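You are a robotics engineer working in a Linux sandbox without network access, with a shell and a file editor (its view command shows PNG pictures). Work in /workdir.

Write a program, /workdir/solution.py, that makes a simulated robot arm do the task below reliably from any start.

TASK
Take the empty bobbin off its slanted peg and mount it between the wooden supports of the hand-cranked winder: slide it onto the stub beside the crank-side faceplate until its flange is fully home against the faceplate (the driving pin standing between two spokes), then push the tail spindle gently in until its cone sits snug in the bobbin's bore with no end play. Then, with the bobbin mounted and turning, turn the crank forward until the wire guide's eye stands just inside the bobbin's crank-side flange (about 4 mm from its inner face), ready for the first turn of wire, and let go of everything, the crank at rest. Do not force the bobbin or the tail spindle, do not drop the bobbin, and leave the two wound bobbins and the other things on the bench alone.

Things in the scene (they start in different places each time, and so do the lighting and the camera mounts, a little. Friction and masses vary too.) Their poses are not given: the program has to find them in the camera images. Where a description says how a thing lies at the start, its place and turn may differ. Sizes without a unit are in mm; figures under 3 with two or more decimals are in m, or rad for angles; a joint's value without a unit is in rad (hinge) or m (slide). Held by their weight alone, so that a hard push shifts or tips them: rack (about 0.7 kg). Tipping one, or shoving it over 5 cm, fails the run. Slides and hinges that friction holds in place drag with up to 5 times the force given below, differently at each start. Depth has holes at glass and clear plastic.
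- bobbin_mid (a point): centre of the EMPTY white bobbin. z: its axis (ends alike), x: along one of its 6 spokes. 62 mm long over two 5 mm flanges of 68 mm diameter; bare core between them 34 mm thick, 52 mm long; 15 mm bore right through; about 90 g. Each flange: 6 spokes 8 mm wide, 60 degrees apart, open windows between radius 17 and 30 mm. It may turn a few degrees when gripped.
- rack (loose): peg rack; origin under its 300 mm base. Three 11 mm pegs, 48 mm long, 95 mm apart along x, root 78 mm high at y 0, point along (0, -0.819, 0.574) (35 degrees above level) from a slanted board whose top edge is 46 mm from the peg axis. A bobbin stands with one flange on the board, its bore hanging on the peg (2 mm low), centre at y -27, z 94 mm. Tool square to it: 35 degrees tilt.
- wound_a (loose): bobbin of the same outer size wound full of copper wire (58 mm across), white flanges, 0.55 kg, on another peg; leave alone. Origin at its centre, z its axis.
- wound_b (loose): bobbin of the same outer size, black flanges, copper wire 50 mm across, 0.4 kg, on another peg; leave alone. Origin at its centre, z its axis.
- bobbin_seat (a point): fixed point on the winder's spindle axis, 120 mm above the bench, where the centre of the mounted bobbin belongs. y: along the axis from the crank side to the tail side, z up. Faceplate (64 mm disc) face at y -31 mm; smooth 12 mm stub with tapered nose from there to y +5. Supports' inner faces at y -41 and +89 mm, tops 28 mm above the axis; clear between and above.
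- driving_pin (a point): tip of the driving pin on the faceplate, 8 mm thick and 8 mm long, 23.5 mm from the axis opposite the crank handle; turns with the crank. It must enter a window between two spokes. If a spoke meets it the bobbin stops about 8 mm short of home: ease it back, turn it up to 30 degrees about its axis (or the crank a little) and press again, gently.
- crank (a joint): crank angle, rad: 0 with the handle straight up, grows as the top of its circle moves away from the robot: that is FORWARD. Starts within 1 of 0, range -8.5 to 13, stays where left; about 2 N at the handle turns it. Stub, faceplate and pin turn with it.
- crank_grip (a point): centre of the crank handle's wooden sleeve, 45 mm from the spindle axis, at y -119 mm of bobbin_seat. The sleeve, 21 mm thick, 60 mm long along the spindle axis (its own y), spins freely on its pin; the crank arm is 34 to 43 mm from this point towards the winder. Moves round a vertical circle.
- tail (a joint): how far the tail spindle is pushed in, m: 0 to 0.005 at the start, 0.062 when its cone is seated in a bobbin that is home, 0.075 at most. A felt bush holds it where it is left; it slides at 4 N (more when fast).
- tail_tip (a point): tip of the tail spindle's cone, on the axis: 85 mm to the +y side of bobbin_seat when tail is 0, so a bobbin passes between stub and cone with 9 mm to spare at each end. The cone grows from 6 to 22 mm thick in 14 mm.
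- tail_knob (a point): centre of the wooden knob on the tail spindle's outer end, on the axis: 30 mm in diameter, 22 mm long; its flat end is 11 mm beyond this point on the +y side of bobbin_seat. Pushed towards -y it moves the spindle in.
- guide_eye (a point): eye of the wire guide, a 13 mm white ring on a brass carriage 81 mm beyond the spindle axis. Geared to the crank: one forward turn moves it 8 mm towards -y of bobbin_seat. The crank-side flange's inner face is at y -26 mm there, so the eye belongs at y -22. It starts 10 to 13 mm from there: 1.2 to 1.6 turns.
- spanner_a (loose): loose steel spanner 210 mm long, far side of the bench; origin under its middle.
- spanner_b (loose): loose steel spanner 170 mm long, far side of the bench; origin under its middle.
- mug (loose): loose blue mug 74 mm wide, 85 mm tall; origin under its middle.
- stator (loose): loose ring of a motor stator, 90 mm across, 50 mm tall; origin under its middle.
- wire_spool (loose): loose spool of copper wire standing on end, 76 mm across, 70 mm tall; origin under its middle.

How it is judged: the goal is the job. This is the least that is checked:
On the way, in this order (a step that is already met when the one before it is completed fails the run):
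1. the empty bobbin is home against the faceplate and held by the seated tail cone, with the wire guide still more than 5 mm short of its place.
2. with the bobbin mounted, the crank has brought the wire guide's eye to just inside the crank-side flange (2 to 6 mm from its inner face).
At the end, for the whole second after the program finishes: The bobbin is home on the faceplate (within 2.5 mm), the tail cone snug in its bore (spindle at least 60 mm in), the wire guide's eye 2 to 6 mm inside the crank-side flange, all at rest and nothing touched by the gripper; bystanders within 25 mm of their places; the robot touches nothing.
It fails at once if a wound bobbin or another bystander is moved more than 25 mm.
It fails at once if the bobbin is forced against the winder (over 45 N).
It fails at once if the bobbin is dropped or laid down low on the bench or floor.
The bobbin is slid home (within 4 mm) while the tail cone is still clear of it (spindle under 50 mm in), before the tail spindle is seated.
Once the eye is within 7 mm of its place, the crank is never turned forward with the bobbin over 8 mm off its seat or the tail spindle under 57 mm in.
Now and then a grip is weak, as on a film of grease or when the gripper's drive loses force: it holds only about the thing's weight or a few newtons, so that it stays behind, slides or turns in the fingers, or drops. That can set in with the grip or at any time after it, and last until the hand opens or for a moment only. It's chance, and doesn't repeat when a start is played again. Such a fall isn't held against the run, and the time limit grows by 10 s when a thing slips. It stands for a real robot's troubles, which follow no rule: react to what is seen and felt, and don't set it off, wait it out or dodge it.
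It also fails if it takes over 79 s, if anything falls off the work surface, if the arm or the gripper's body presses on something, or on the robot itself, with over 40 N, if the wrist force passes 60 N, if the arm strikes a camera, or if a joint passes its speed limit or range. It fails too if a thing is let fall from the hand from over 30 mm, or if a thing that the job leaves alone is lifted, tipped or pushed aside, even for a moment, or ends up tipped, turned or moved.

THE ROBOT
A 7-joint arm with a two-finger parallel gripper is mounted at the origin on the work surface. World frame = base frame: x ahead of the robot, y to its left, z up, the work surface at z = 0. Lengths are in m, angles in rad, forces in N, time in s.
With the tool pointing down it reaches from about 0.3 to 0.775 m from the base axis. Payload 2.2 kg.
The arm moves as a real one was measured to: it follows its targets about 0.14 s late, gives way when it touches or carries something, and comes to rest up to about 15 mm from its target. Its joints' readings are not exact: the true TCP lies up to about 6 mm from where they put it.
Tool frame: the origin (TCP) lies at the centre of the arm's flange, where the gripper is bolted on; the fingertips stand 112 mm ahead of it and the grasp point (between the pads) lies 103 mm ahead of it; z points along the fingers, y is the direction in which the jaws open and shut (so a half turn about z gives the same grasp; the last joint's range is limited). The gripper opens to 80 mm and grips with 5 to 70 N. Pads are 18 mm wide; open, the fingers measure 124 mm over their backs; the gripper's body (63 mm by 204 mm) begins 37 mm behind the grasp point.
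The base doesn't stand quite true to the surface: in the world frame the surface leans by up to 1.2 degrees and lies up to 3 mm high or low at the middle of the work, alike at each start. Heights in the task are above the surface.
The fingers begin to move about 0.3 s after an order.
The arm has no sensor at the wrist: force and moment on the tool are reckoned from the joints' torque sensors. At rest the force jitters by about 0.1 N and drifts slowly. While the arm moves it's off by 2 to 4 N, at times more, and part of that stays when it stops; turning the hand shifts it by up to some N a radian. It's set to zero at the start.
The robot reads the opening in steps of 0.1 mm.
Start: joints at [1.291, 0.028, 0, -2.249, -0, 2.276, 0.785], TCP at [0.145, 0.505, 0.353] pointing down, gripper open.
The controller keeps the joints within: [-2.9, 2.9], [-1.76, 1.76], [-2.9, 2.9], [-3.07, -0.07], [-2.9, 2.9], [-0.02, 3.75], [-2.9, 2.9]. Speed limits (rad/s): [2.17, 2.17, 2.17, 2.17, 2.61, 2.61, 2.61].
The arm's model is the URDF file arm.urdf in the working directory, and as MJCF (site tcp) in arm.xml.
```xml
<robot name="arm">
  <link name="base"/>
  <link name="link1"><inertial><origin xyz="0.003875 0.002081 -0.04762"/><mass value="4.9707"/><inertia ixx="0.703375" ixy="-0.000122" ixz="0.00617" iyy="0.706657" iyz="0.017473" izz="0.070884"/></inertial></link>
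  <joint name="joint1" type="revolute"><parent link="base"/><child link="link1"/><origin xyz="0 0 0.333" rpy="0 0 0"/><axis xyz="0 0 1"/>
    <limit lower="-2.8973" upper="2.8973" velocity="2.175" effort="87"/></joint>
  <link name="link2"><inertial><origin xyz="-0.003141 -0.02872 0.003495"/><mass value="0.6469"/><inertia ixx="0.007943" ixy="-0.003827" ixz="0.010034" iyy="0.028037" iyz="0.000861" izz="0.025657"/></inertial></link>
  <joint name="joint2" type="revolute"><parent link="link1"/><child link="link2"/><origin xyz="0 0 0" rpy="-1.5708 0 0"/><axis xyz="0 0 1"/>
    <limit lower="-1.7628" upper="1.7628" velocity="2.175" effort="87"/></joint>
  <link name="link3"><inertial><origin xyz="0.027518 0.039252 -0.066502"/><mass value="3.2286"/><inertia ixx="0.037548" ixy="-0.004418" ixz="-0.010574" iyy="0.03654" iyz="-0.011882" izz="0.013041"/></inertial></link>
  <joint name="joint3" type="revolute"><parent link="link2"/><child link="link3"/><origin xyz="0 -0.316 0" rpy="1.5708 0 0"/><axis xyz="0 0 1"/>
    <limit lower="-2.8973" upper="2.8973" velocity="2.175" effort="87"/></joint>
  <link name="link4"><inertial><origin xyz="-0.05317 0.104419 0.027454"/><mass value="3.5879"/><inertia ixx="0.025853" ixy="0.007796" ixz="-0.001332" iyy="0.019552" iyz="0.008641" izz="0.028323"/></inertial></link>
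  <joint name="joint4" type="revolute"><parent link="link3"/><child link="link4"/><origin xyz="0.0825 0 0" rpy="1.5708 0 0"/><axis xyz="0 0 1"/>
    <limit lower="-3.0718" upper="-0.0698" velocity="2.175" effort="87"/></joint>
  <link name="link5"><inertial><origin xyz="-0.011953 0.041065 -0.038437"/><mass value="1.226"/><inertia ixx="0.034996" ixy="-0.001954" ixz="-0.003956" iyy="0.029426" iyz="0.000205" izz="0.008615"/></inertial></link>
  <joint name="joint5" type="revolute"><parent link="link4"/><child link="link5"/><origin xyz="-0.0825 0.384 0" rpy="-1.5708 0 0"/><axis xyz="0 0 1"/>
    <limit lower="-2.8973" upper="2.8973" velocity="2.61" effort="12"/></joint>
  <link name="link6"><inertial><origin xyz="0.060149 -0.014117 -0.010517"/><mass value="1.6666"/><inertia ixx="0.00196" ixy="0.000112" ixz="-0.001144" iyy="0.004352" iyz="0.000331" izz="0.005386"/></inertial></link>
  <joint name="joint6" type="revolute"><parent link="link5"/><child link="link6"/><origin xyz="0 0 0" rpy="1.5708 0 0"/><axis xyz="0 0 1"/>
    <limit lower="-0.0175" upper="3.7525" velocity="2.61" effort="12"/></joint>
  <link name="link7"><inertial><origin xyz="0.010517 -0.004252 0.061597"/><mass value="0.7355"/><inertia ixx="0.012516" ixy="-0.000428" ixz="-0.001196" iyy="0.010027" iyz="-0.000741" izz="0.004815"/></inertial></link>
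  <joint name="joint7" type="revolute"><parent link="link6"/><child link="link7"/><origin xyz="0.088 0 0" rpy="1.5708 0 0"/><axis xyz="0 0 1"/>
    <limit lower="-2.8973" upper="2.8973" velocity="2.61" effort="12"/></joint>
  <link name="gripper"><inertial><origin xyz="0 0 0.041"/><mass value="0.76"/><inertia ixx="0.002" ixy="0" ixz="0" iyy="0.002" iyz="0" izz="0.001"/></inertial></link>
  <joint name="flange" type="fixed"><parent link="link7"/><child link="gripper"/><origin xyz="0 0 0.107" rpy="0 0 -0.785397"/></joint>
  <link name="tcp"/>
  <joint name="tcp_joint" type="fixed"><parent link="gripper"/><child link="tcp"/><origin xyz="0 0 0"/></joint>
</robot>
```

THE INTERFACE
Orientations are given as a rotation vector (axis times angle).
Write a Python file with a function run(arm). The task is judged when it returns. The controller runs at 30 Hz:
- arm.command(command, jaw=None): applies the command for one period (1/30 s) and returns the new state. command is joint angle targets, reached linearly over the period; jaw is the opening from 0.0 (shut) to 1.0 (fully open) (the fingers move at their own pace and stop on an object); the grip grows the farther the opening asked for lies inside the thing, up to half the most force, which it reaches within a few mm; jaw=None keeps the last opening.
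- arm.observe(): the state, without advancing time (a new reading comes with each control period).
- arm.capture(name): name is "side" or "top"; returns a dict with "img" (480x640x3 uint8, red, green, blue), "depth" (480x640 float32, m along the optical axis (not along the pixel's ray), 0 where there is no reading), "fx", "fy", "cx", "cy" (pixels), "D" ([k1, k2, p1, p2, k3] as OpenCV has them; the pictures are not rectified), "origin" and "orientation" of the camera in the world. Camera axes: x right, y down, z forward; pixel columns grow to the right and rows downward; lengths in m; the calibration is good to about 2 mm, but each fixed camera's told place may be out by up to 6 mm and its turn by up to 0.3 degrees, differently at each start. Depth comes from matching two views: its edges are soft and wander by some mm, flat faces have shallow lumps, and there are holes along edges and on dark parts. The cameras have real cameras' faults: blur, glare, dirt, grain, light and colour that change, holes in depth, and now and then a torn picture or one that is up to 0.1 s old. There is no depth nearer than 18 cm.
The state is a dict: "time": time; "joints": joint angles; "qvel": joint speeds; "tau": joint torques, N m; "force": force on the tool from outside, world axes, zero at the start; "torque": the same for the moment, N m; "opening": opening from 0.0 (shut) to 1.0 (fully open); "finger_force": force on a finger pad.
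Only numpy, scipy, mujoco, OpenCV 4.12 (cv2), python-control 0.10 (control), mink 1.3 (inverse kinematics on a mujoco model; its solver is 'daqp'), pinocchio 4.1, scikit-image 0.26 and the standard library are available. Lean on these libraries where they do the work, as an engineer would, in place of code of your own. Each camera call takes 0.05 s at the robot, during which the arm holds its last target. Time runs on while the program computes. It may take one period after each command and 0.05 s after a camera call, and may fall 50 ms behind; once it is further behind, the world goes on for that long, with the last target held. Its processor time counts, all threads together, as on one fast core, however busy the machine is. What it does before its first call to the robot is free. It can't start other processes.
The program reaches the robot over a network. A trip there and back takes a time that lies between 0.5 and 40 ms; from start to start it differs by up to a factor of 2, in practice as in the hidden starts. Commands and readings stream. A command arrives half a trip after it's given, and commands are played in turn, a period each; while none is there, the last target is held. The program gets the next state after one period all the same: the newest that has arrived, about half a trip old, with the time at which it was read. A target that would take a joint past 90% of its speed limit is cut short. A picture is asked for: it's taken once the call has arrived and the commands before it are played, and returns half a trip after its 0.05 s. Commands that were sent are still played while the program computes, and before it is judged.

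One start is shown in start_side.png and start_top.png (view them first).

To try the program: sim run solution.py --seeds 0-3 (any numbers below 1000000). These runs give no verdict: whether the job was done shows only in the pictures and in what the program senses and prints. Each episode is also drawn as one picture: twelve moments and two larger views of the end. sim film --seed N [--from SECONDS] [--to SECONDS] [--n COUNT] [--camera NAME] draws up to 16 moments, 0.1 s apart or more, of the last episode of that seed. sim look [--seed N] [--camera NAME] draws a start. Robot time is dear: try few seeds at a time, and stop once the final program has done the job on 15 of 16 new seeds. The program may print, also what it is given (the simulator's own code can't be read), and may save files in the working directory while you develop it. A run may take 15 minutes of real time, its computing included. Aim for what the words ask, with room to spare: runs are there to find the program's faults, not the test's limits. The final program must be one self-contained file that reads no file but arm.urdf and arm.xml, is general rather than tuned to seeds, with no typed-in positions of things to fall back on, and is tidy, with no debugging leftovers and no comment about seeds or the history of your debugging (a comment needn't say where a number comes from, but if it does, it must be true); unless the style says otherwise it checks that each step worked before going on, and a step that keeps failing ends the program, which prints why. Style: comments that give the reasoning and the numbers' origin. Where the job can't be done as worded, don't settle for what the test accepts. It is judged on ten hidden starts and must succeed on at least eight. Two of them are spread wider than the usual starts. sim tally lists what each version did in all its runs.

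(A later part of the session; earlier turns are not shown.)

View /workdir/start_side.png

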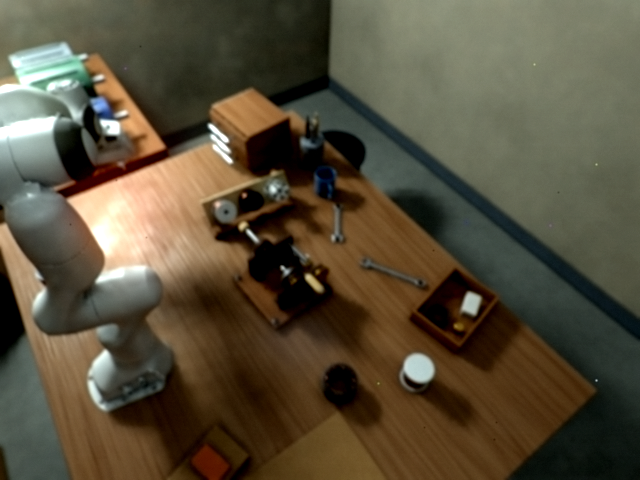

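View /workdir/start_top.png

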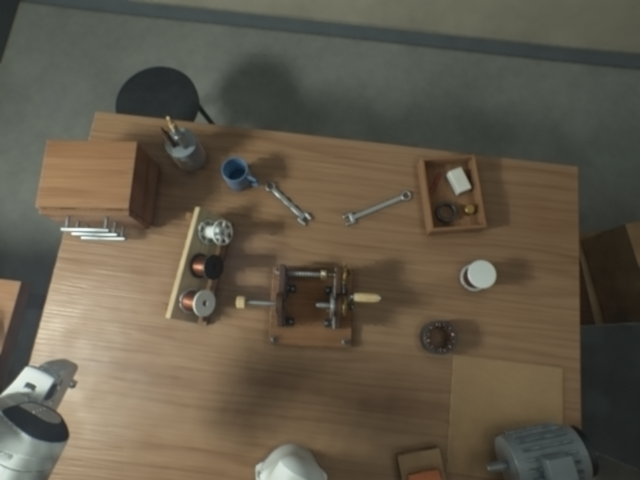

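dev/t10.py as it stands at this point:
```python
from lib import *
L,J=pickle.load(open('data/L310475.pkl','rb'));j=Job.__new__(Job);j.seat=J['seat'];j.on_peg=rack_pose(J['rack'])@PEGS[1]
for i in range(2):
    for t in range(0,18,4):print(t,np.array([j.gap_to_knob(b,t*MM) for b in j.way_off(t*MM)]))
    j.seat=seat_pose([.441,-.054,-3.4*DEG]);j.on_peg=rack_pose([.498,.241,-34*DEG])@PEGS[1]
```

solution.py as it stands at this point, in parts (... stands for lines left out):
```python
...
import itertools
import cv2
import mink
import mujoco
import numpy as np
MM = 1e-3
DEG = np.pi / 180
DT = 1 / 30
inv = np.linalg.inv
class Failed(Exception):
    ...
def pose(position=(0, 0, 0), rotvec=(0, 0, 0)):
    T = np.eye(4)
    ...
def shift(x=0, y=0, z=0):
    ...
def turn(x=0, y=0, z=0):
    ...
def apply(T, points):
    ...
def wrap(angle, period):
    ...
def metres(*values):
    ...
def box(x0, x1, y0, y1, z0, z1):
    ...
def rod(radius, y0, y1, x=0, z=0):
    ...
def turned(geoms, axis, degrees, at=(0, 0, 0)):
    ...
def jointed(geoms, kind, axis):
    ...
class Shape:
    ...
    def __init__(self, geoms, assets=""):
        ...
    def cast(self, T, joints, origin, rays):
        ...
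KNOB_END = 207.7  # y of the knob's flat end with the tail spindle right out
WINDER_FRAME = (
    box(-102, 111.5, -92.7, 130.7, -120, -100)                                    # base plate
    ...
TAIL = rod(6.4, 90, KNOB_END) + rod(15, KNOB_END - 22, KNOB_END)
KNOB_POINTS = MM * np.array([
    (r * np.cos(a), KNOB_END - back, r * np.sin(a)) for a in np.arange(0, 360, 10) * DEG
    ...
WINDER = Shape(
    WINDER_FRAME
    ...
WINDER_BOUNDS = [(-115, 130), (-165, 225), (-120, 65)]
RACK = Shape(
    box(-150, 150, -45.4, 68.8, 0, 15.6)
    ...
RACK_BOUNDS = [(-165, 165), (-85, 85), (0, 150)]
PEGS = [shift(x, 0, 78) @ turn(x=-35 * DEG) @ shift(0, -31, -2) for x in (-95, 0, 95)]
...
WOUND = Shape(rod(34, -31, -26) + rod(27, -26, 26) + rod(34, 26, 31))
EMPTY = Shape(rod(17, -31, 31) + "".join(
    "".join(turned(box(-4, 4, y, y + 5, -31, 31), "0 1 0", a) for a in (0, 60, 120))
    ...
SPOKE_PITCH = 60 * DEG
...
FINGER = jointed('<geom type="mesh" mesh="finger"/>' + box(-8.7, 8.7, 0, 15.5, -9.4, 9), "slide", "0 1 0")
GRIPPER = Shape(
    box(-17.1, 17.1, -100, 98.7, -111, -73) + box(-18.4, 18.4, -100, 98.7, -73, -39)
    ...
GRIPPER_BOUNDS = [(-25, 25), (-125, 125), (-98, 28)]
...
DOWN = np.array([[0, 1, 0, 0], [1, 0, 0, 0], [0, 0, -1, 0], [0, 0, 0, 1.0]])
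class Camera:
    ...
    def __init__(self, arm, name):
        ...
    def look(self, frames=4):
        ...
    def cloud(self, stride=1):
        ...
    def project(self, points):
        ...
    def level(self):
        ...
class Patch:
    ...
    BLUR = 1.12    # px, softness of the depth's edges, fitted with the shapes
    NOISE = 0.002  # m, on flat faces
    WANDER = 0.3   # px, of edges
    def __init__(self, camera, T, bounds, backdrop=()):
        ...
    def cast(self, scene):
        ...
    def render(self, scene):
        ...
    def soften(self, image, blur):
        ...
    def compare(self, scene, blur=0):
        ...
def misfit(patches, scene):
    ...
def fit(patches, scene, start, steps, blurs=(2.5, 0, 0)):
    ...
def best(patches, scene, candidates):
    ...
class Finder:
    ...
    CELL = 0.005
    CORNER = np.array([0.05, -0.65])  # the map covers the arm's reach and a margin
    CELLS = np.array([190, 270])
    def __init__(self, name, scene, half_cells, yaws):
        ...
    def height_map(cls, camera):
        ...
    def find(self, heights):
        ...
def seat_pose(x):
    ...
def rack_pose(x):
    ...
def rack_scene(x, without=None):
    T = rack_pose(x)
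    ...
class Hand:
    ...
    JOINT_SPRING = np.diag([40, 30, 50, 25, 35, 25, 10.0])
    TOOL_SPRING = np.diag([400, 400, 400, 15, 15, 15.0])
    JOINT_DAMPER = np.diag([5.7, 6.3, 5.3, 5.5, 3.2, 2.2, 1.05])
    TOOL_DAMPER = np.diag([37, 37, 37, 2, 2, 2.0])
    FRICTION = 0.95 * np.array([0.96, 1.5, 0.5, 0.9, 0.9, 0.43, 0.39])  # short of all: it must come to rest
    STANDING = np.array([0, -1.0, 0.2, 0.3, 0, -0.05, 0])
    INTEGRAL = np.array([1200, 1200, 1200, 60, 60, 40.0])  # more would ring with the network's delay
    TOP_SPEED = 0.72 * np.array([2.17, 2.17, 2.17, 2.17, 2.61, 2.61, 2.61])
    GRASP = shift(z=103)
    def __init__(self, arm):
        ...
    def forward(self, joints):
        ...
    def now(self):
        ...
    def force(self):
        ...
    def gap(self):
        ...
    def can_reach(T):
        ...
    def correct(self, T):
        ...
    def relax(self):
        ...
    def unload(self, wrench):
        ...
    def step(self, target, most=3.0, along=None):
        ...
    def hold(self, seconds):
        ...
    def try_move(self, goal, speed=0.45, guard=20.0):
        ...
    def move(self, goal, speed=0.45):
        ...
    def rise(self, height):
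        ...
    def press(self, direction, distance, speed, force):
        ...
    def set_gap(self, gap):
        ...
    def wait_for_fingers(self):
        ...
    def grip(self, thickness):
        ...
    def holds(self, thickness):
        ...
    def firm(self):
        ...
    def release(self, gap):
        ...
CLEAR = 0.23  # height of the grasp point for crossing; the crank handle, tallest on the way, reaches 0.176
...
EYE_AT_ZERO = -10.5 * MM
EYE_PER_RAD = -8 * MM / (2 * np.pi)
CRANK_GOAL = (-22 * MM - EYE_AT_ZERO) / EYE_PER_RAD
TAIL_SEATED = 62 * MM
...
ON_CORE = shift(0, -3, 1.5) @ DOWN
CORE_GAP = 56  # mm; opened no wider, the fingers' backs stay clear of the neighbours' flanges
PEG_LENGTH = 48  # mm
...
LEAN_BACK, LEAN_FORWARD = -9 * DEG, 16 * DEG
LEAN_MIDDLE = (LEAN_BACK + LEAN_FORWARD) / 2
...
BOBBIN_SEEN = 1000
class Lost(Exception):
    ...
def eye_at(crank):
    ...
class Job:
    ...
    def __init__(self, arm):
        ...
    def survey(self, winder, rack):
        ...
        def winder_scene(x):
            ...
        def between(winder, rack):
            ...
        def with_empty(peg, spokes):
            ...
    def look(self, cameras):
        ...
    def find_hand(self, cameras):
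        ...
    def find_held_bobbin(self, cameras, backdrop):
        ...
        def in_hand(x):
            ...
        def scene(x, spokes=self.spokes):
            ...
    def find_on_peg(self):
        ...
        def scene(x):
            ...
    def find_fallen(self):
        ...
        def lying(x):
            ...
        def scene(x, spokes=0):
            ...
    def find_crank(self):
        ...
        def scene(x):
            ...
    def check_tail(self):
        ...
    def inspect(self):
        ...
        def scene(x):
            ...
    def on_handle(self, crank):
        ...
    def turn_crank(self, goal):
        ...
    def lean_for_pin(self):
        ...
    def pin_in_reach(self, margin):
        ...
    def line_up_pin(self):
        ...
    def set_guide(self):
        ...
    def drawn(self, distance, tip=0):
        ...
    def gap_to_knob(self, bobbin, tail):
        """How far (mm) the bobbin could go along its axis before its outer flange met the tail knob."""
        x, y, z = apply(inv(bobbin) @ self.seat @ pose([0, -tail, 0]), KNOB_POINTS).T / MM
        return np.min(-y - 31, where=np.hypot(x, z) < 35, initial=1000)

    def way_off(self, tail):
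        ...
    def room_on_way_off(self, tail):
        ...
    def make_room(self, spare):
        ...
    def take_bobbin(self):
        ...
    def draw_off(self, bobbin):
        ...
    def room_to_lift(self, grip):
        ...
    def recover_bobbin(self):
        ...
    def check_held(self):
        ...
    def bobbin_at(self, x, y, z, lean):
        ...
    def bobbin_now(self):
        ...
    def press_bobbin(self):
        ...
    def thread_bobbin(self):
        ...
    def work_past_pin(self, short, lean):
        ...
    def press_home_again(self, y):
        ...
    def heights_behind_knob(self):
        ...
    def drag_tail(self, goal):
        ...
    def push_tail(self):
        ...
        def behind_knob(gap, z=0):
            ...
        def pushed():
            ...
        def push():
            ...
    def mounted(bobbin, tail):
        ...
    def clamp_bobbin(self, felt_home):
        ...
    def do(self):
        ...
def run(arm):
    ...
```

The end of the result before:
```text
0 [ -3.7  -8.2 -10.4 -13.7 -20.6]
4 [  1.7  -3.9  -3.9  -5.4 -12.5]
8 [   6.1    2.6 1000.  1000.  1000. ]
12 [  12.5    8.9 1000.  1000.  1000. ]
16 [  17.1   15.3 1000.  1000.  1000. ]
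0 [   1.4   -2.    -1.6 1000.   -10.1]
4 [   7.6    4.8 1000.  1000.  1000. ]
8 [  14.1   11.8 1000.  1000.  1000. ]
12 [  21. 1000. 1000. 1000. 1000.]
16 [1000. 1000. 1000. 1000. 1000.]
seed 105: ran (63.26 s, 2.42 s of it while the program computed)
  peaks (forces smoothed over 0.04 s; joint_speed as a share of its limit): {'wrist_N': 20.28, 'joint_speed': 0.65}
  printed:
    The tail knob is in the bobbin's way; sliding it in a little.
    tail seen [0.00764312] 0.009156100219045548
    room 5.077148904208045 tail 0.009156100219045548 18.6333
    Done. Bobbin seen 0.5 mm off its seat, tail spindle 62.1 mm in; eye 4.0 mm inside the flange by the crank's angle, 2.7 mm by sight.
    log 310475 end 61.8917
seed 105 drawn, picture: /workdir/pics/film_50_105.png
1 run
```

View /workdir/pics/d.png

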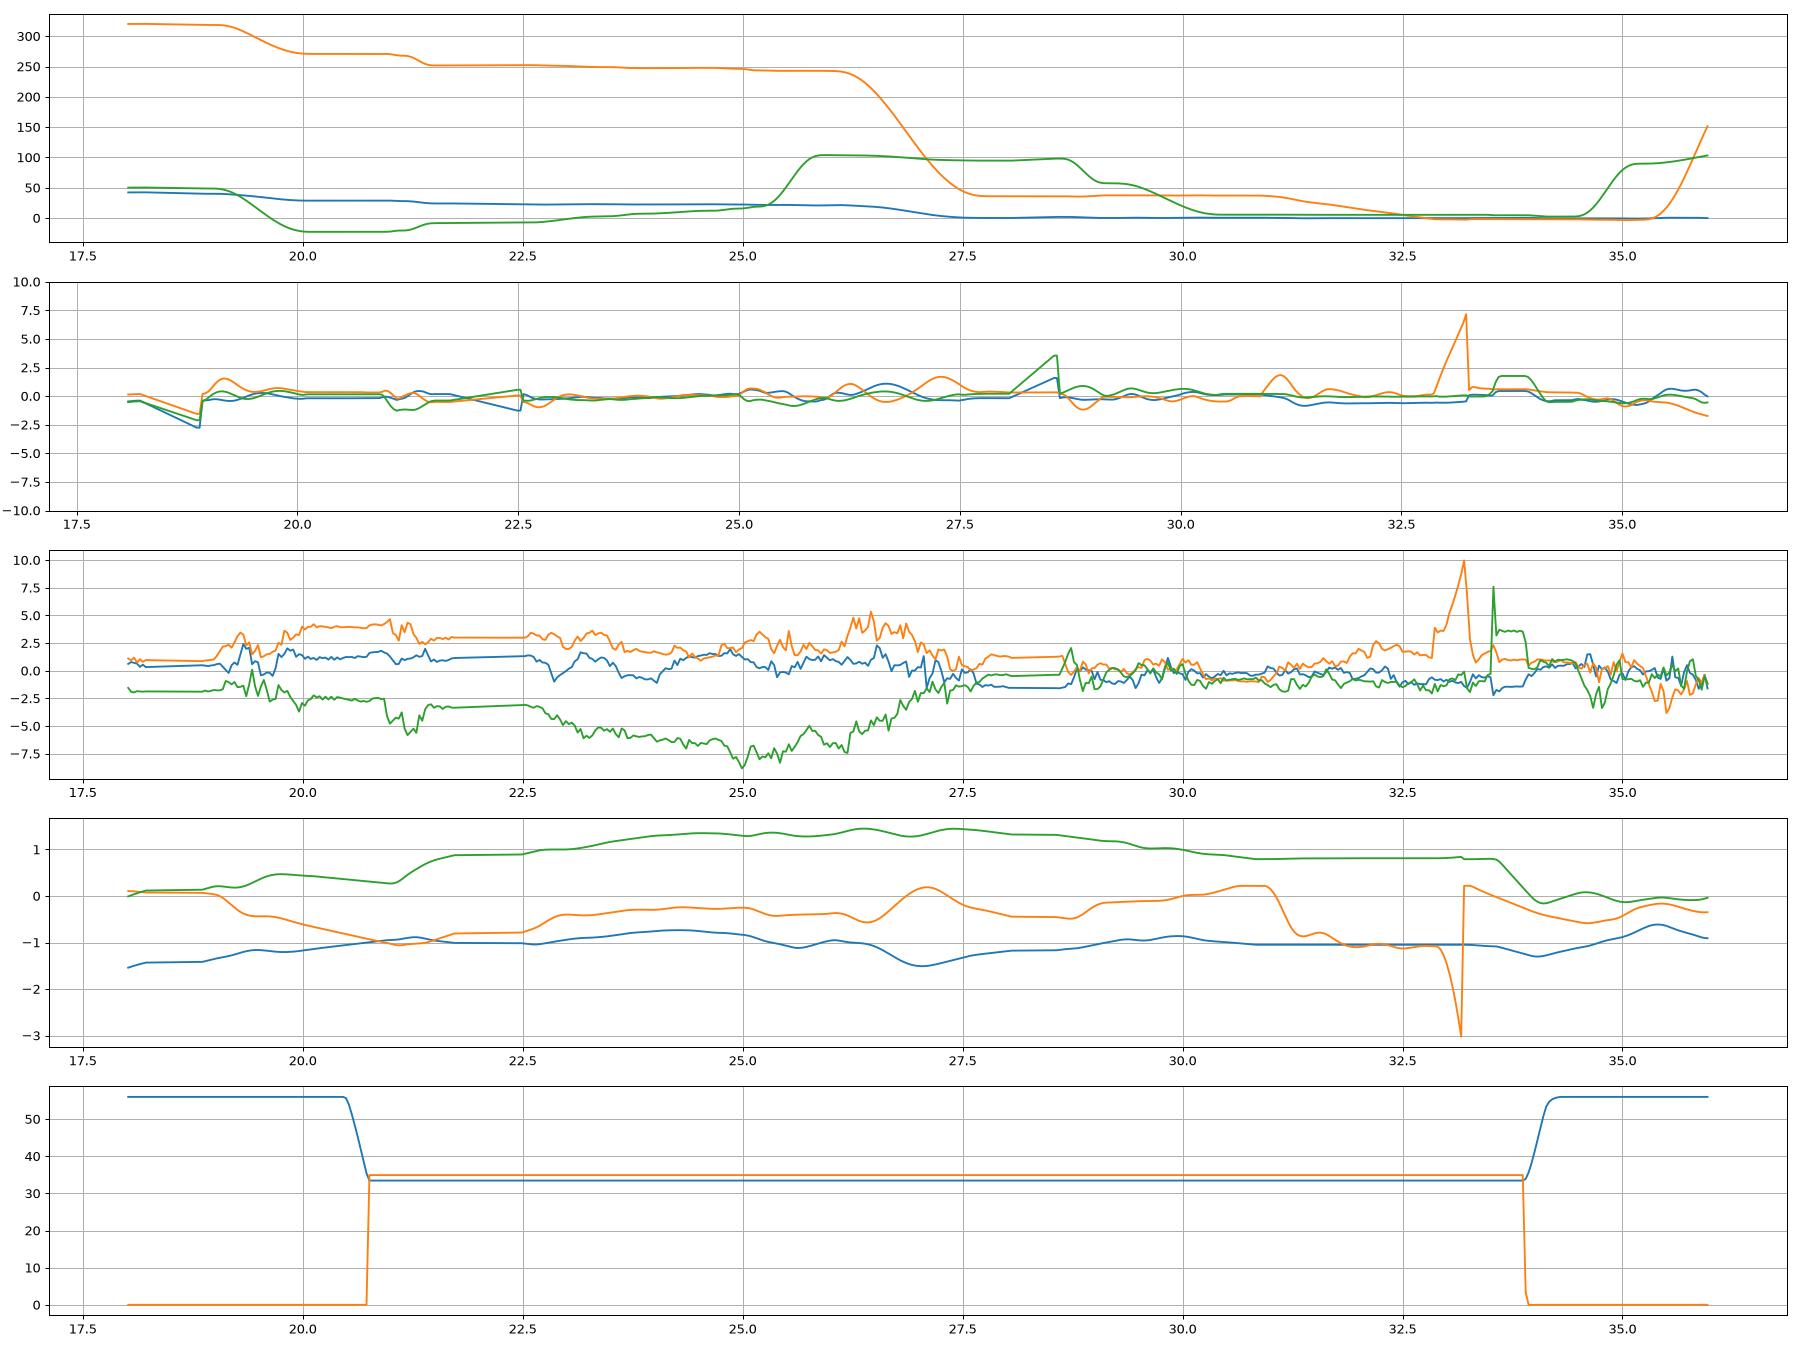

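```bash
cd /workdir; sed -i 's/where=np.hypot(x, z) < 35, initial=1000)/where=np.hypot(x, z) < 34 + 2, initial=1000)/' solution.py; python dev/t10.py; sim run solution.py --seeds 200-207
```

```text
0 [ -3.9  -9.7 -12.6 -15.7 -22.8]
4 [  0.3  -3.9  -4.2  -7.7 -14.4]
8 [   5.8    2.6    3.6 1000.  1000. ]
12 [  10.7    7.1 1000.  1000.  1000. ]
16 [  16.9   13.6 1000.  1000.  1000. ]
0 [  0.4  -3.5  -3.4  -6.2 -11.6]
4 [   6.8    3.5 1000.  1000.  1000. ]
8 [  12.8   10.2 1000.  1000.  1000. ]
12 [  19.5 1000.  1000.  1000.  1000. ]
16 [  25.8 1000.  1000.  1000.  1000. ]
seed 200: ran (54.47 s, 2.17 s of it while the program computed)
  peaks (forces smoothed over 0.04 s; joint_speed as a share of its limit): {'wrist_N': 15.14, 'joint_speed': 0.64}
  printed:
    Done. Bobbin seen 0.9 mm off its seat, tail spindle 61.2 mm in; eye 4.0 mm inside the flange by the crank's angle, 4.3 mm by sight.
seed 201: ran (45.86 s, 2.1 s of it while the program computed)
  peaks (forces smoothed over 0.04 s; joint_speed as a share of its limit): {'wrist_N': 16.04, 'joint_speed': 0.51}
  printed:
    Done. Bobbin seen 0.3 mm off its seat, tail spindle 63.2 mm in; eye 4.0 mm inside the flange by the crank's angle, 3.4 mm by sight.
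seed 202: ran (45.98 s, 2.07 s of it while the program computed)
  peaks (forces smoothed over 0.04 s; joint_speed as a share of its limit): {'wrist_N': 20.67, 'joint_speed': 0.56}
  printed:
    Done. Bobbin seen 1.4 mm off its seat, tail spindle 62.2 mm in; eye 4.0 mm inside the flange by the crank's angle, 3.3 mm by sight.
seed 203: ran (55.23 s, 2.05 s of it while the program computed)
  peaks (forces smoothed over 0.04 s; joint_speed as a share of its limit): {'wrist_N': 20.46, 'joint_speed': 0.53}
  printed:
    Done. Bobbin seen 0.4 mm off its seat, tail spindle 62.2 mm in; eye 3.9 mm inside the flange by the crank's angle, 3.2 mm by sight.
seed 204: ran (54.84 s, 1.93 s of it while the program computed)
  peaks (forces smoothed over 0.04 s; joint_speed as a share of its limit): {'wrist_N': 20.52, 'joint_speed': 0.45}
  printed:
    Done. Bobbin seen 1.3 mm off its seat, tail spindle 63.1 mm in; eye 4.0 mm inside the flange by the crank's angle, 3.9 mm by sight.
seed 205: ran (45.89 s, 1.87 s of it while the program computed)
  peaks (forces smoothed over 0.04 s; joint_speed as a share of its limit): {'wrist_N': 21.14, 'joint_speed': 0.46}
  printed:
    Done. Bobbin seen 0.7 mm off its seat, tail spindle 61.6 mm in; eye 3.9 mm inside the flange by the crank's angle, 4.0 mm by sight.
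seed 206: ran (63.4 s, 2.48 s of it while the program computed)
  peaks (forces smoothed over 0.04 s; joint_speed as a share of its limit): {'wrist_N': 14.03, 'joint_speed': 0.47}
  printed:
    The bobbin did not come away cleanly; taking it again.
    Done. Bobbin seen -0.0 mm off its seat, tail spindle 61.6 mm in; eye 3.9 mm inside the flange by the crank's angle, 4.0 mm by sight.
seed 207: ran (54.58 s, 2.12 s of it while the program computed)
  peaks (forces smoothed over 0.04 s; joint_speed as a share of its limit): {'wrist_N': 21.69, 'joint_speed': 0.72}
  printed:
    Done. Bobbin seen -0.4 mm off its seat, tail spindle 61.5 mm in; eye 3.9 mm inside the flange by the crank's angle, 3.7 mm by sight.
seed 200 drawn, picture: /workdir/pics/film_58_200.png
seed 201 drawn, picture: /workdir/pics/film_58_201.png
seed 202 drawn, picture: /workdir/pics/film_58_202.png
seed 203 drawn, picture: /workdir/pics/film_58_203.png
seed 204 drawn, picture: /workdir/pics/film_58_204.png
seed 205 drawn, picture: /workdir/pics/film_58_205.png
seed 206 drawn, picture: /workdir/pics/film_58_206.png
seed 207 drawn, picture: /workdir/pics/film_58_207.png
8 run
```

```bash
cd /workdir; sim run solution.py --seeds 208-215
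```

View /workdir/pics/film_58_206.png

```text
seed 208: ran (54.57 s, 1.97 s of it while the program computed)
  peaks (forces smoothed over 0.04 s; joint_speed as a share of its limit): {'wrist_N': 20.67, 'joint_speed': 0.61}
  printed:
    Done. Bobbin seen 0.6 mm off its seat, tail spindle 61.0 mm in; eye 4.0 mm inside the flange by the crank's angle, 2.8 mm by sight.
seed 209: ran (54.21 s, 1.97 s of it while the program computed)
  peaks (forces smoothed over 0.04 s; joint_speed as a share of its limit): {'wrist_N': 21.55, 'joint_speed': 0.64}
  printed:
    Done. Bobbin seen 0.2 mm off its seat, tail spindle 61.8 mm in; eye 4.0 mm inside the flange by the crank's angle, 3.3 mm by sight.
seed 210: ran (54.78 s, 2.02 s of it while the program computed)
  peaks (forces smoothed over 0.04 s; joint_speed as a share of its limit): {'wrist_N': 19.1, 'joint_speed': 0.58}
  printed:
    Done. Bobbin seen 0.7 mm off its seat, tail spindle 61.8 mm in; eye 4.0 mm inside the flange by the crank's angle, 4.6 mm by sight.
seed 211: ran (54.89 s, 2.02 s of it while the program computed)
  peaks (forces smoothed over 0.04 s; joint_speed as a share of its limit): {'wrist_N': 15.28, 'joint_speed': 0.61}
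  printed:
    Done. Bobbin seen -0.2 mm off its seat, tail spindle 63.6 mm in; eye 3.9 mm inside the flange by the crank's angle, 3.0 mm by sight.
seed 212: ran (55.25 s, 2.02 s of it while the program computed)
  peaks (forces smoothed over 0.04 s; joint_speed as a share of its limit): {'wrist_N': 20.3, 'joint_speed': 0.56}
  printed:
    Done. Bobbin seen 0.7 mm off its seat, tail spindle 63.6 mm in; eye 4.0 mm inside the flange by the crank's angle, 3.8 mm by sight.
seed 213: ran (55.95 s, 1.97 s of it while the program computed)
  peaks (forces smoothed over 0.04 s; joint_speed as a share of its limit): {'wrist_N': 20.04, 'joint_speed': 0.56}
  printed:
    Done. Bobbin seen 0.8 mm off its seat, tail spindle 62.0 mm in; eye 4.0 mm inside the flange by the crank's angle, 3.3 mm by sight.
seed 214: ran (54.96 s, 1.83 s of it while the program computed)
  peaks (forces smoothed over 0.04 s; joint_speed as a share of its limit): {'wrist_N': 19.79, 'joint_speed': 0.49}
  printed:
    Done. Bobbin seen 0.7 mm off its seat, tail spindle 61.2 mm in; eye 4.0 mm inside the flange by the crank's angle, 3.5 mm by sight.
seed 215: ran (46.14 s, 2.08 s of it while the program computed)
  peaks (forces smoothed over 0.04 s; joint_speed as a share of its limit): {'wrist_N': 20.55, 'joint_speed': 0.59}
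  printed:
    Done. Bobbin seen 0.3 mm off its seat, tail spindle 63.0 mm in; eye 3.9 mm inside the flange by the crank's angle, 4.9 mm by sight.
seed 208 drawn, picture: /workdir/pics/film_66_208.png
seed 209 drawn, picture: /workdir/pics/film_66_209.png
seed 210 drawn, picture: /workdir/pics/film_66_210.png
seed 211 drawn, picture: /workdir/pics/film_66_211.png
seed 212 drawn, picture: /workdir/pics/film_66_212.png
seed 213 drawn, picture: /workdir/pics/film_66_213.png
seed 214 drawn, picture: /workdir/pics/film_66_214.png
seed 215 drawn, picture: /workdir/pics/film_66_215.png
8 run
```

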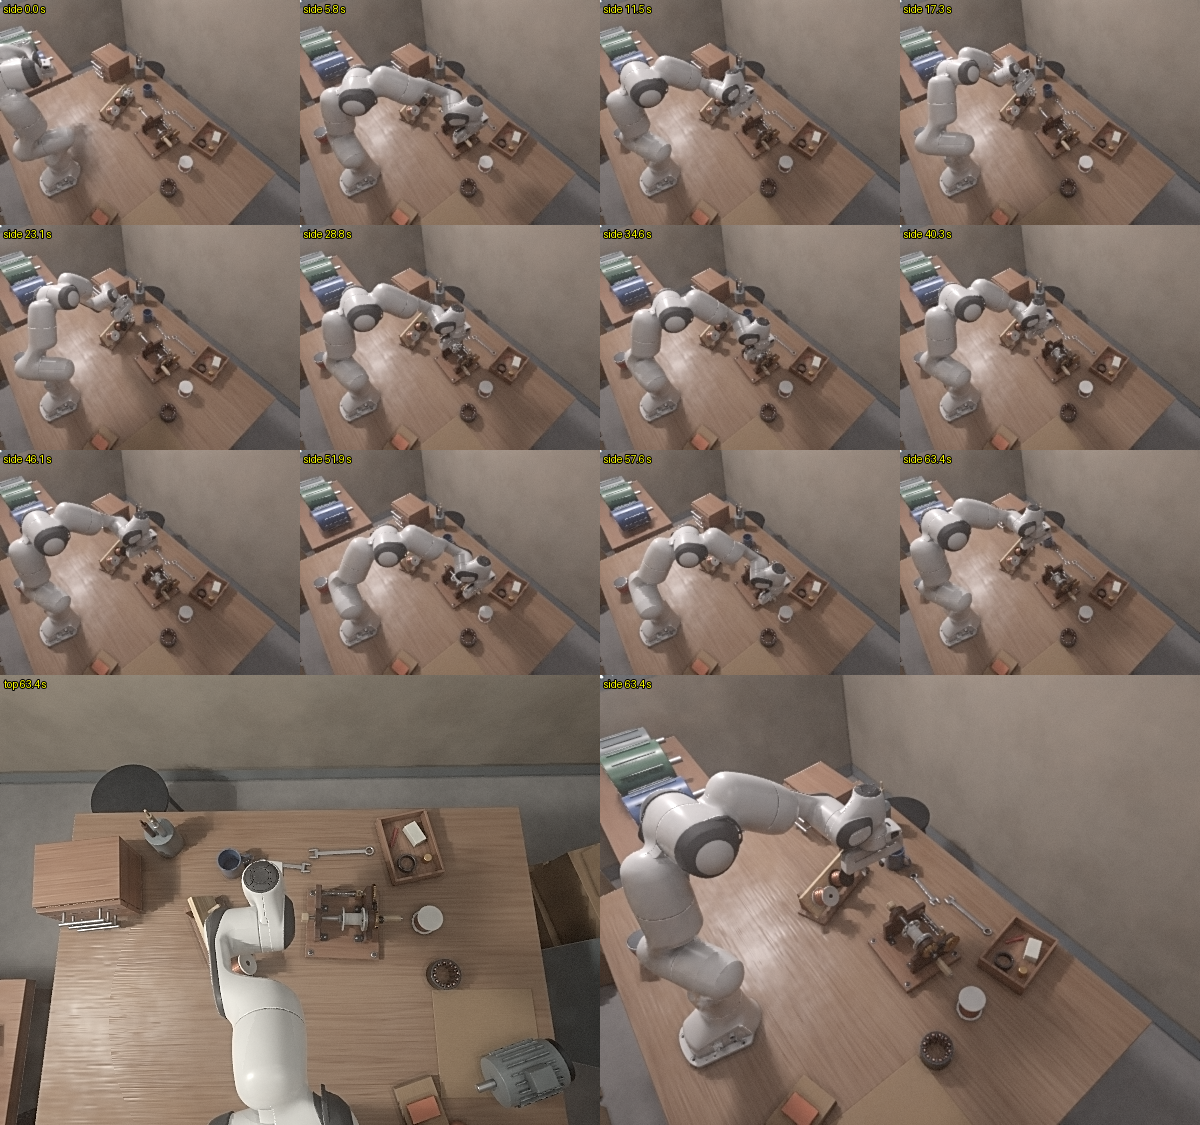

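```bash
cd /workdir; grep -nE "DBG|seed|pickle|open\(" solution.py; awk 'length>120' solution.py; wc -l solution.py; sim tally solution.py | tail -8; sed -n '/    def thread_bobbin/,$p' solution.py; rm -rf keep data __pycache__ dev/__pycache__
```

```text
1128 solution.py
version 12, dev/run.py: 1 runs, on seeds 8; peak wrist force 2 N, highest fall 102 mm, largest shift of a thing to be left alone 0 mm
version 13, dev/run.py: 2 runs, on seeds 4,6; peak wrist force 20 N, highest fall 76 mm, largest shift of a thing to be left alone 0 mm
version 14, dev/run.py: 1 runs, on seeds 4; peak wrist force 21 N, highest fall 0 mm, largest shift of a thing to be left alone 0 mm
version 15, solution.py: 8 runs, on seeds 100-107; peak wrist force 22 N, highest fall 0 mm, largest shift of a thing to be left alone 10 mm
version 16, dev/run.py: 1 runs, on seeds 105; peak wrist force 14 N, highest fall 0 mm, largest shift of a thing to be left alone 1 mm
version 17, dev/run.py: 1 runs, on seeds 105; peak wrist force 0 N, highest fall 0 mm, largest shift of a thing to be left alone 0 mm
version 18, dev/run.py: 1 runs, on seeds 105; peak wrist force 20 N, highest fall 0 mm, largest shift of a thing to be left alone 0 mm
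version 19, solution.py as it stands: 16 runs, on seeds 200-215; peak wrist force 22 N, highest fall 0 mm, largest shift of a thing to be left alone 0 mm
    def thread_bobbin(self):
        """Lower the bobbin between stub and cone and slide it onto the stub, as far as it goes."""
        hand = self.hand
        middle = 45 - self.tail / MM / 2
        lean = np.clip(self.lean_for_pin(), LEAN_BACK, LEAN_FORWARD)
        # After a miss look again, as the bobbin may have slipped. Come down a little to either
        # side, in case a rim met a tip, and in the end feel round for the stub's nose.
        straight, around = [(0, 0)], [(0, 0), (0, 4), (0, -4), (4, 0), (-4, 0)]
        for aside, offsets in (0, straight), (2, straight), (-2, around), (0, around):
            hand.move(self.bobbin_at(0, middle, 90, lean), 0.35)
            self.find_held_bobbin([self.side], None)
            hand.move(self.bobbin_at(0, middle + aside, 52, lean))
            if hand.try_move(self.bobbin_at(0, middle + aside, 0, lean), 0.07, guard=5):
                for x, z in offsets:
                    hand.move(self.bobbin_at(x, self.bobbin_now()[1], z, lean))
                    short = self.press_bobbin()
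                    if short < 14:  # the stub's nose stops it at 36, the pin at 8
                        return short, lean
                    hand.move(pose(-min(6, middle - 36) * MM * self.inwards) @ hand.target)
            print("The bobbin missed the stub; looking again.")
            hand.rise(self.seat[2, 3] + 0.08)
        raise Failed("the bobbin would not go onto the stub")

    def work_past_pin(self, short, lean):
        """While a spoke meets the pin, ease back, turn and press again; then let go."""
        for other in LEAN_BACK, LEAN_MIDDLE, LEAN_FORWARD:
            if short > 4 and abs(other - lean) > 4 * DEG:
                print("A spoke met the pin; turning the bobbin.")
                self.hand.move(pose(-3 * MM * self.inwards) @ self.hand.target)
                x, y, z = self.bobbin_now()
                self.hand.move(self.bobbin_at(x, y, z, other), 0.2)
                short, lean = self.press_bobbin(), other
        # Set it down on the stub first: dropped through the bore's play, it can rock its way out again.
        self.hand.move(shift(z=-2.5) @ self.hand.target)
        self.hand.release(CORE_GAP)
        return short <= 4

    def press_home_again(self, y):
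        """Take the bobbin where it hangs on the stub, leaning back, so that it can be turned further."""
        hand = self.hand
        # Its bore is 3 mm wider than the stub, so it hangs low and droops towards the tail.
        hanging = self.seat @ pose([0, y, -2.5 * MM], [-5 * DEG, 0, 0])
        grip = self.seat @ pose([0, y + 2 * MM, 0], [0, LEAN_BACK, 0]) @ ON_CORE
        hand.set_gap(CORE_GAP)
        hand.move(shift(z=90) @ grip)
        self.find_hand([self.side])
        if not (hand.try_move(grip, 0.13, guard=9) and hand.grip(34)):
            hand.release(CORE_GAP)
            return False
        self.held = inv(grip) @ hanging @ turn(y=LEAN_BACK)
        hand.move(self.bobbin_at(0, y / MM + 1, 0, LEAN_BACK))
        return self.work_past_pin(self.press_bobbin(), LEAN_BACK)

    # ---- the tail spindle

    def heights_behind_knob(self):
        """How high the rack's things stand under the shut fingers, when these are behind the knob."""
        x, y = np.meshgrid(np.arange(-22, 23, 4), KNOB_END - self.tail / MM + np.arange(0, 32, 3))
        origin = apply(self.seat, np.array([0, KNOB_END * MM, 1]))
        rays = apply(self.seat, np.c_[x.ravel(), y.ravel(), np.zeros(x.size)] * MM) - origin
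        return origin[2] - min(shape.cast(T, joints, origin, rays).min()
                               for shape, T, joints in rack_scene(self.rack, self.peg))

    def drag_tail(self, goal):
        """Move the tail spindle with the knob gripped: to draw it back, or where the rack is close behind it."""
        hand = self.hand
        grip = self.seat @ shift(0, KNOB_END - 13 - self.tail / MM, 2) @ DOWN
        hand.set_gap(46)
        hand.rise(CLEAR - 0.04)
        hand.move(shift(z=95) @ grip)
        self.find_hand([self.side])
        if hand.try_move(grip, 0.13, guard=9) and hand.grip(30):
            free, start, distance = hand.wrench, hand.now, abs(goal - self.tail)
            # Slowly over a short way, so that it stops where it should.
            hand.press(np.sign(goal - self.tail) * self.inwards, distance - 0.5 * MM,
                       np.clip(0.7 * distance, 0.008, 0.025), 27)
            hand.unload(free)
            self.tail += (hand.now - start)[:3, 3] @ self.inwards
        hand.release(46)
        hand.rise(CLEAR - 0.02)

    def push_tail(self):
        """Push the knob with the shut fingertips. Returns whether the cone was felt to seat."""
        hand = self.hand
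        touch = KNOB_END + 8.5  # y of the grasp point when the fingers touch the knob, by the finger's half width

        def behind_knob(gap, z=0):
            return self.seat @ shift(0, touch + gap - self.tail / MM, 3 + z) @ DOWN

        def pushed():
            return touch * MM - apply(inv(self.seat), hand.now[:3, 3])[1]

        hand.set_gap(0)
        hand.move(behind_knob(7, 60))
        if not hand.try_move(behind_knob(7), 0.12, guard=9):
            return False
        hand.hold(0.1)
        free, rest = hand.wrench, hand.force

        def push():
            return (rest - hand.force) @ self.inwards

        # Learn the felt's drag while the cone is still 14 mm out; the seat is then felt as 7 N more.
        stalled = False
        if self.tail < TAIL_SEATED - 20 * MM:
            stalled = hand.press(self.inwards, TAIL_SEATED - 14 * MM - pushed(), 0.025, 27)
            self.tail_drag = min(push(), 22)
        if not stalled:
            stalled = hand.press(self.inwards, TAIL_SEATED + 7 * MM - pushed(), 0.015, self.tail_drag + 7 - push())
        self.tail = pushed()
        hand.unload(free)
        hand.move(behind_knob(8))
        return stalled and self.tail > TAIL_SEATED - 4 * MM

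    @staticmethod
    def mounted(bobbin, tail):
        """A bobbin caught on the pin would be 8 mm out on both counts; each is seen to about 2 mm."""
        return (bobbin + TAIL_SEATED - tail) / 2 < 3.5 * MM

    def clamp_bobbin(self, felt_home):
        """See that the bobbin is home, pressing it again if not, and seat the tail cone in it."""
        felt_seated = False
        for _ in range(6):
            bobbin, tail, _ = self.inspect()
            if felt_seated and self.mounted(bobbin, tail):
                return
            self.tail = max(tail, 0)
            # Until the cone lifts it the bobbin droops, and its middle may stand a few mm out.
            if bobbin > 6 * MM or not felt_home:
                print("The bobbin is not home; pressing it again.")
                if self.tail > 35 * MM:
                    self.drag_tail(20 * MM)
                felt_home, felt_seated = self.press_home_again(bobbin), False
            else:
                if self.heights_behind_knob() > 0.110:  # the fingertips come down to 0.114
                    self.drag_tail(self.tail + 25 * MM)
                felt_seated = self.push_tail()
        raise Failed("the bobbin could not be clamped home")

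    def do(self):
        fetch = self.take_bobbin
        for _ in range(3):
            try:
                fetch()
                self.clamp_bobbin(self.work_past_pin(*self.thread_bobbin()))
                return self.set_guide()
            except Lost:
                fetch = self.recover_bobbin
        raise Failed("the bobbin keeps slipping out of the hand")


def run(arm):
    try:
        Job(arm).do()
    except Failed as why:
        print("Stopped:", why)
```

```bash
cd /workdir; sim tally | cut -c1-200 | head -14; python - <<'E'
import cv2,numpy as np
a,b=[cv2.imread(f'pics/film_{i}_105.png') for i in(47,48)]
r=lambda im:np.hstack([cv2.resize(im[850:1000,170:320],None,fx=4,fy=4,interpolation=cv2.INTER_CUBIC),cv2.resize(im[810:960,770:920],None,fx=4,fy=4,interpolation=cv2.INTER_CUBIC)])
A,B=r(a),r(b);cv2.imwrite('pics/w.png',np.vstack([A,B,np.clip(cv2.absdiff(A,B).astype(int)*3,0,255).astype(np.uint8)]))
E
```

View /workdir/pics/w.png

```text
versions 1-7: 31 runs
version 8, dev/run.py: 1 runs, on seeds 2; peak wrist force 20 N, highest fall 0 mm, largest shift of a thing to be left alone 0 mm
version 9, dev/run.py: 1 runs, on seeds 8; peak wrist force 19 N, highest fall 0 mm, largest shift of a thing to be left alone 0 mm
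version 10, dev/run.py: 1 runs, on seeds 4; peak wrist force 2 N, highest fall 73 mm, largest shift of a thing to be left alone 0 mm
version 11, dev/run.py: 1 runs, on seeds 4; peak wrist force 2 N, highest fall 84 mm, largest shift of a thing to be left alone 0 mm
version 12, dev/run.py: 1 runs, on seeds 8; peak wrist force 2 N, highest fall 102 mm, largest shift of a thing to be left alone 0 mm
version 13, dev/run.py: 2 runs, on seeds 4,6; peak wrist force 20 N, highest fall 76 mm, largest shift of a thing to be left alone 0 mm
version 14, dev/run.py: 1 runs, on seeds 4; peak wrist force 21 N, highest fall 0 mm, largest shift of a thing to be left alone 0 mm
version 15, solution.py: 8 runs, on seeds 100-107; peak wrist force 22 N, highest fall 0 mm, largest shift of a thing to be left alone 10 mm
version 16, dev/run.py: 1 runs, on seeds 105; peak wrist force 14 N, highest fall 0 mm, largest shift of a thing to be left alone 1 mm
version 17, dev/run.py: 1 runs, on seeds 105; peak wrist force 0 N, highest fall 0 mm, largest shift of a thing to be left alone 0 mm
version 18, dev/run.py: 1 runs, on seeds 105; peak wrist force 20 N, highest fall 0 mm, largest shift of a thing to be left alone 0 mm
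version 19, solution.py as it stands: 16 runs, on seeds 200-215; peak wrist force 22 N, highest fall 0 mm, largest shift of a thing to be left alone 0 mm
```

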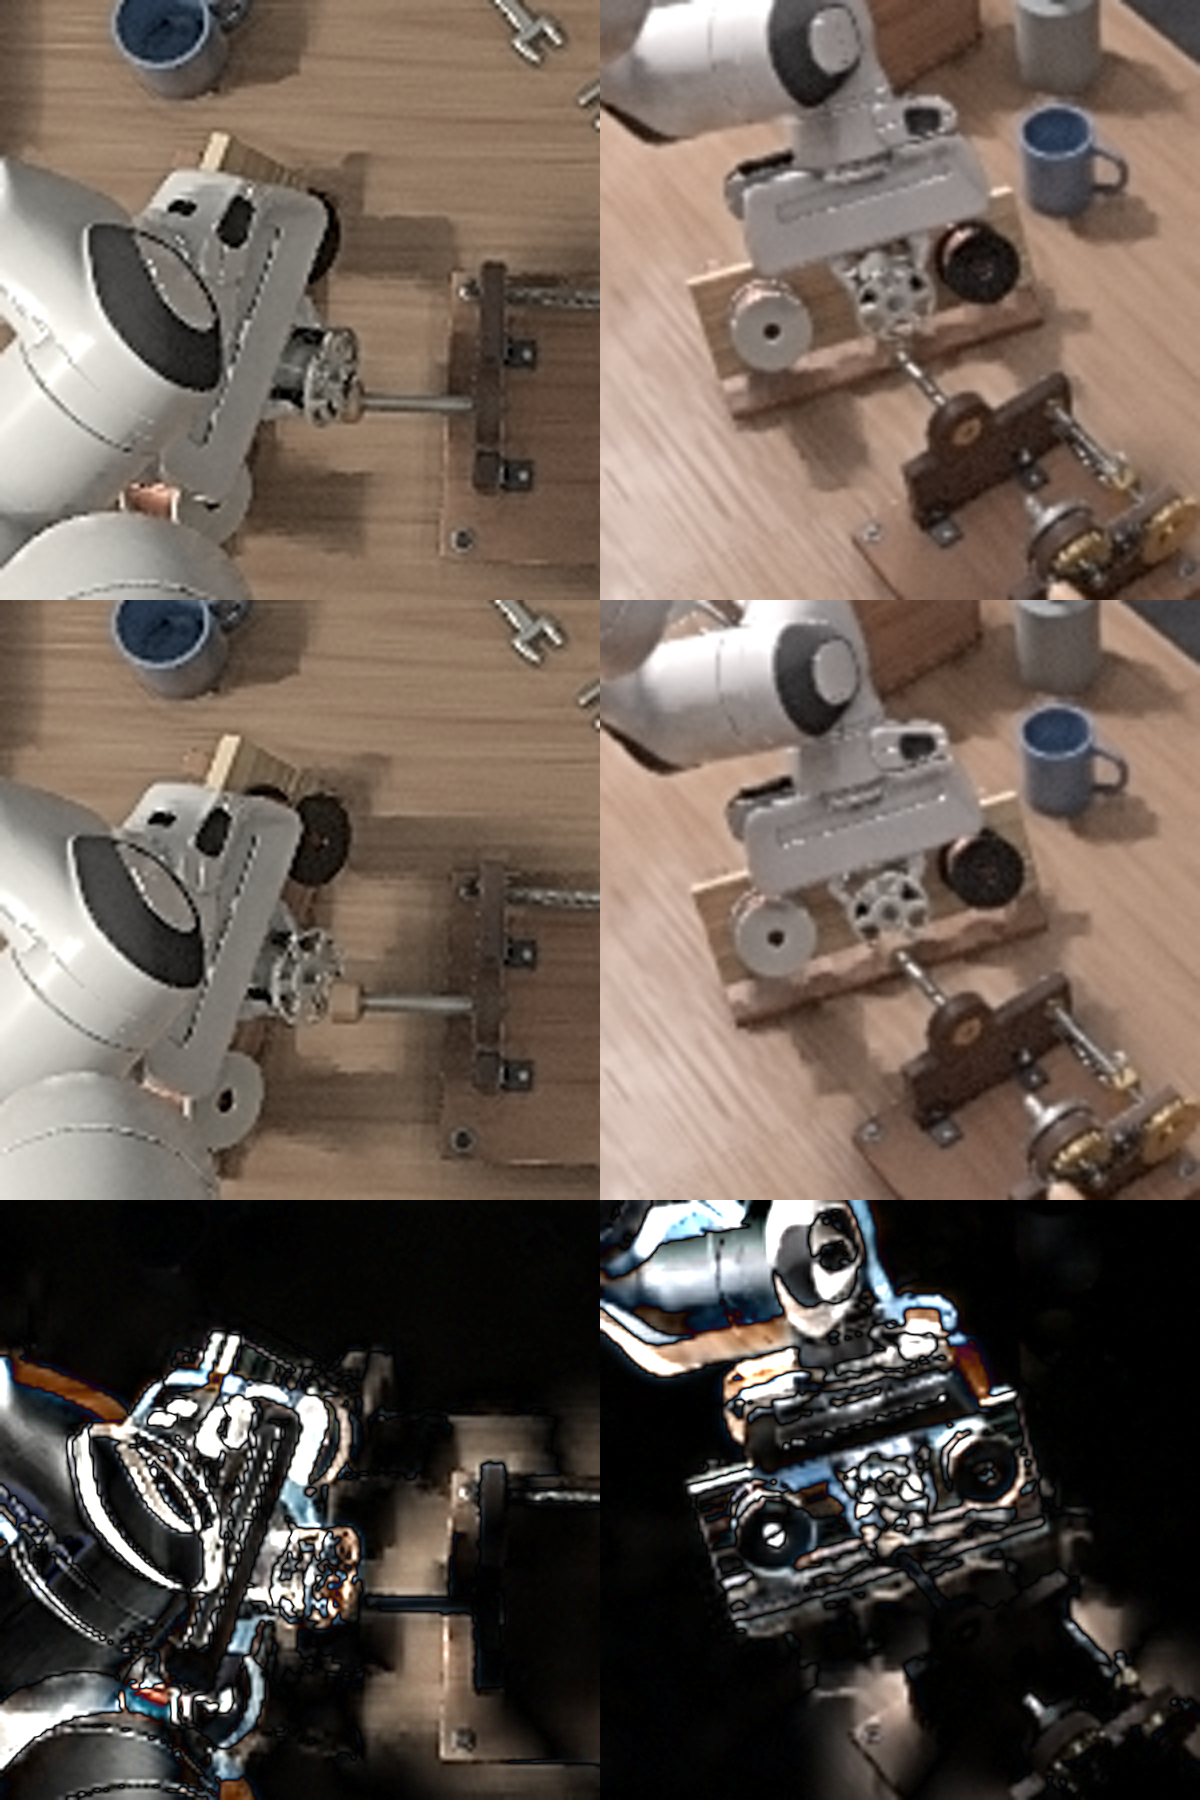

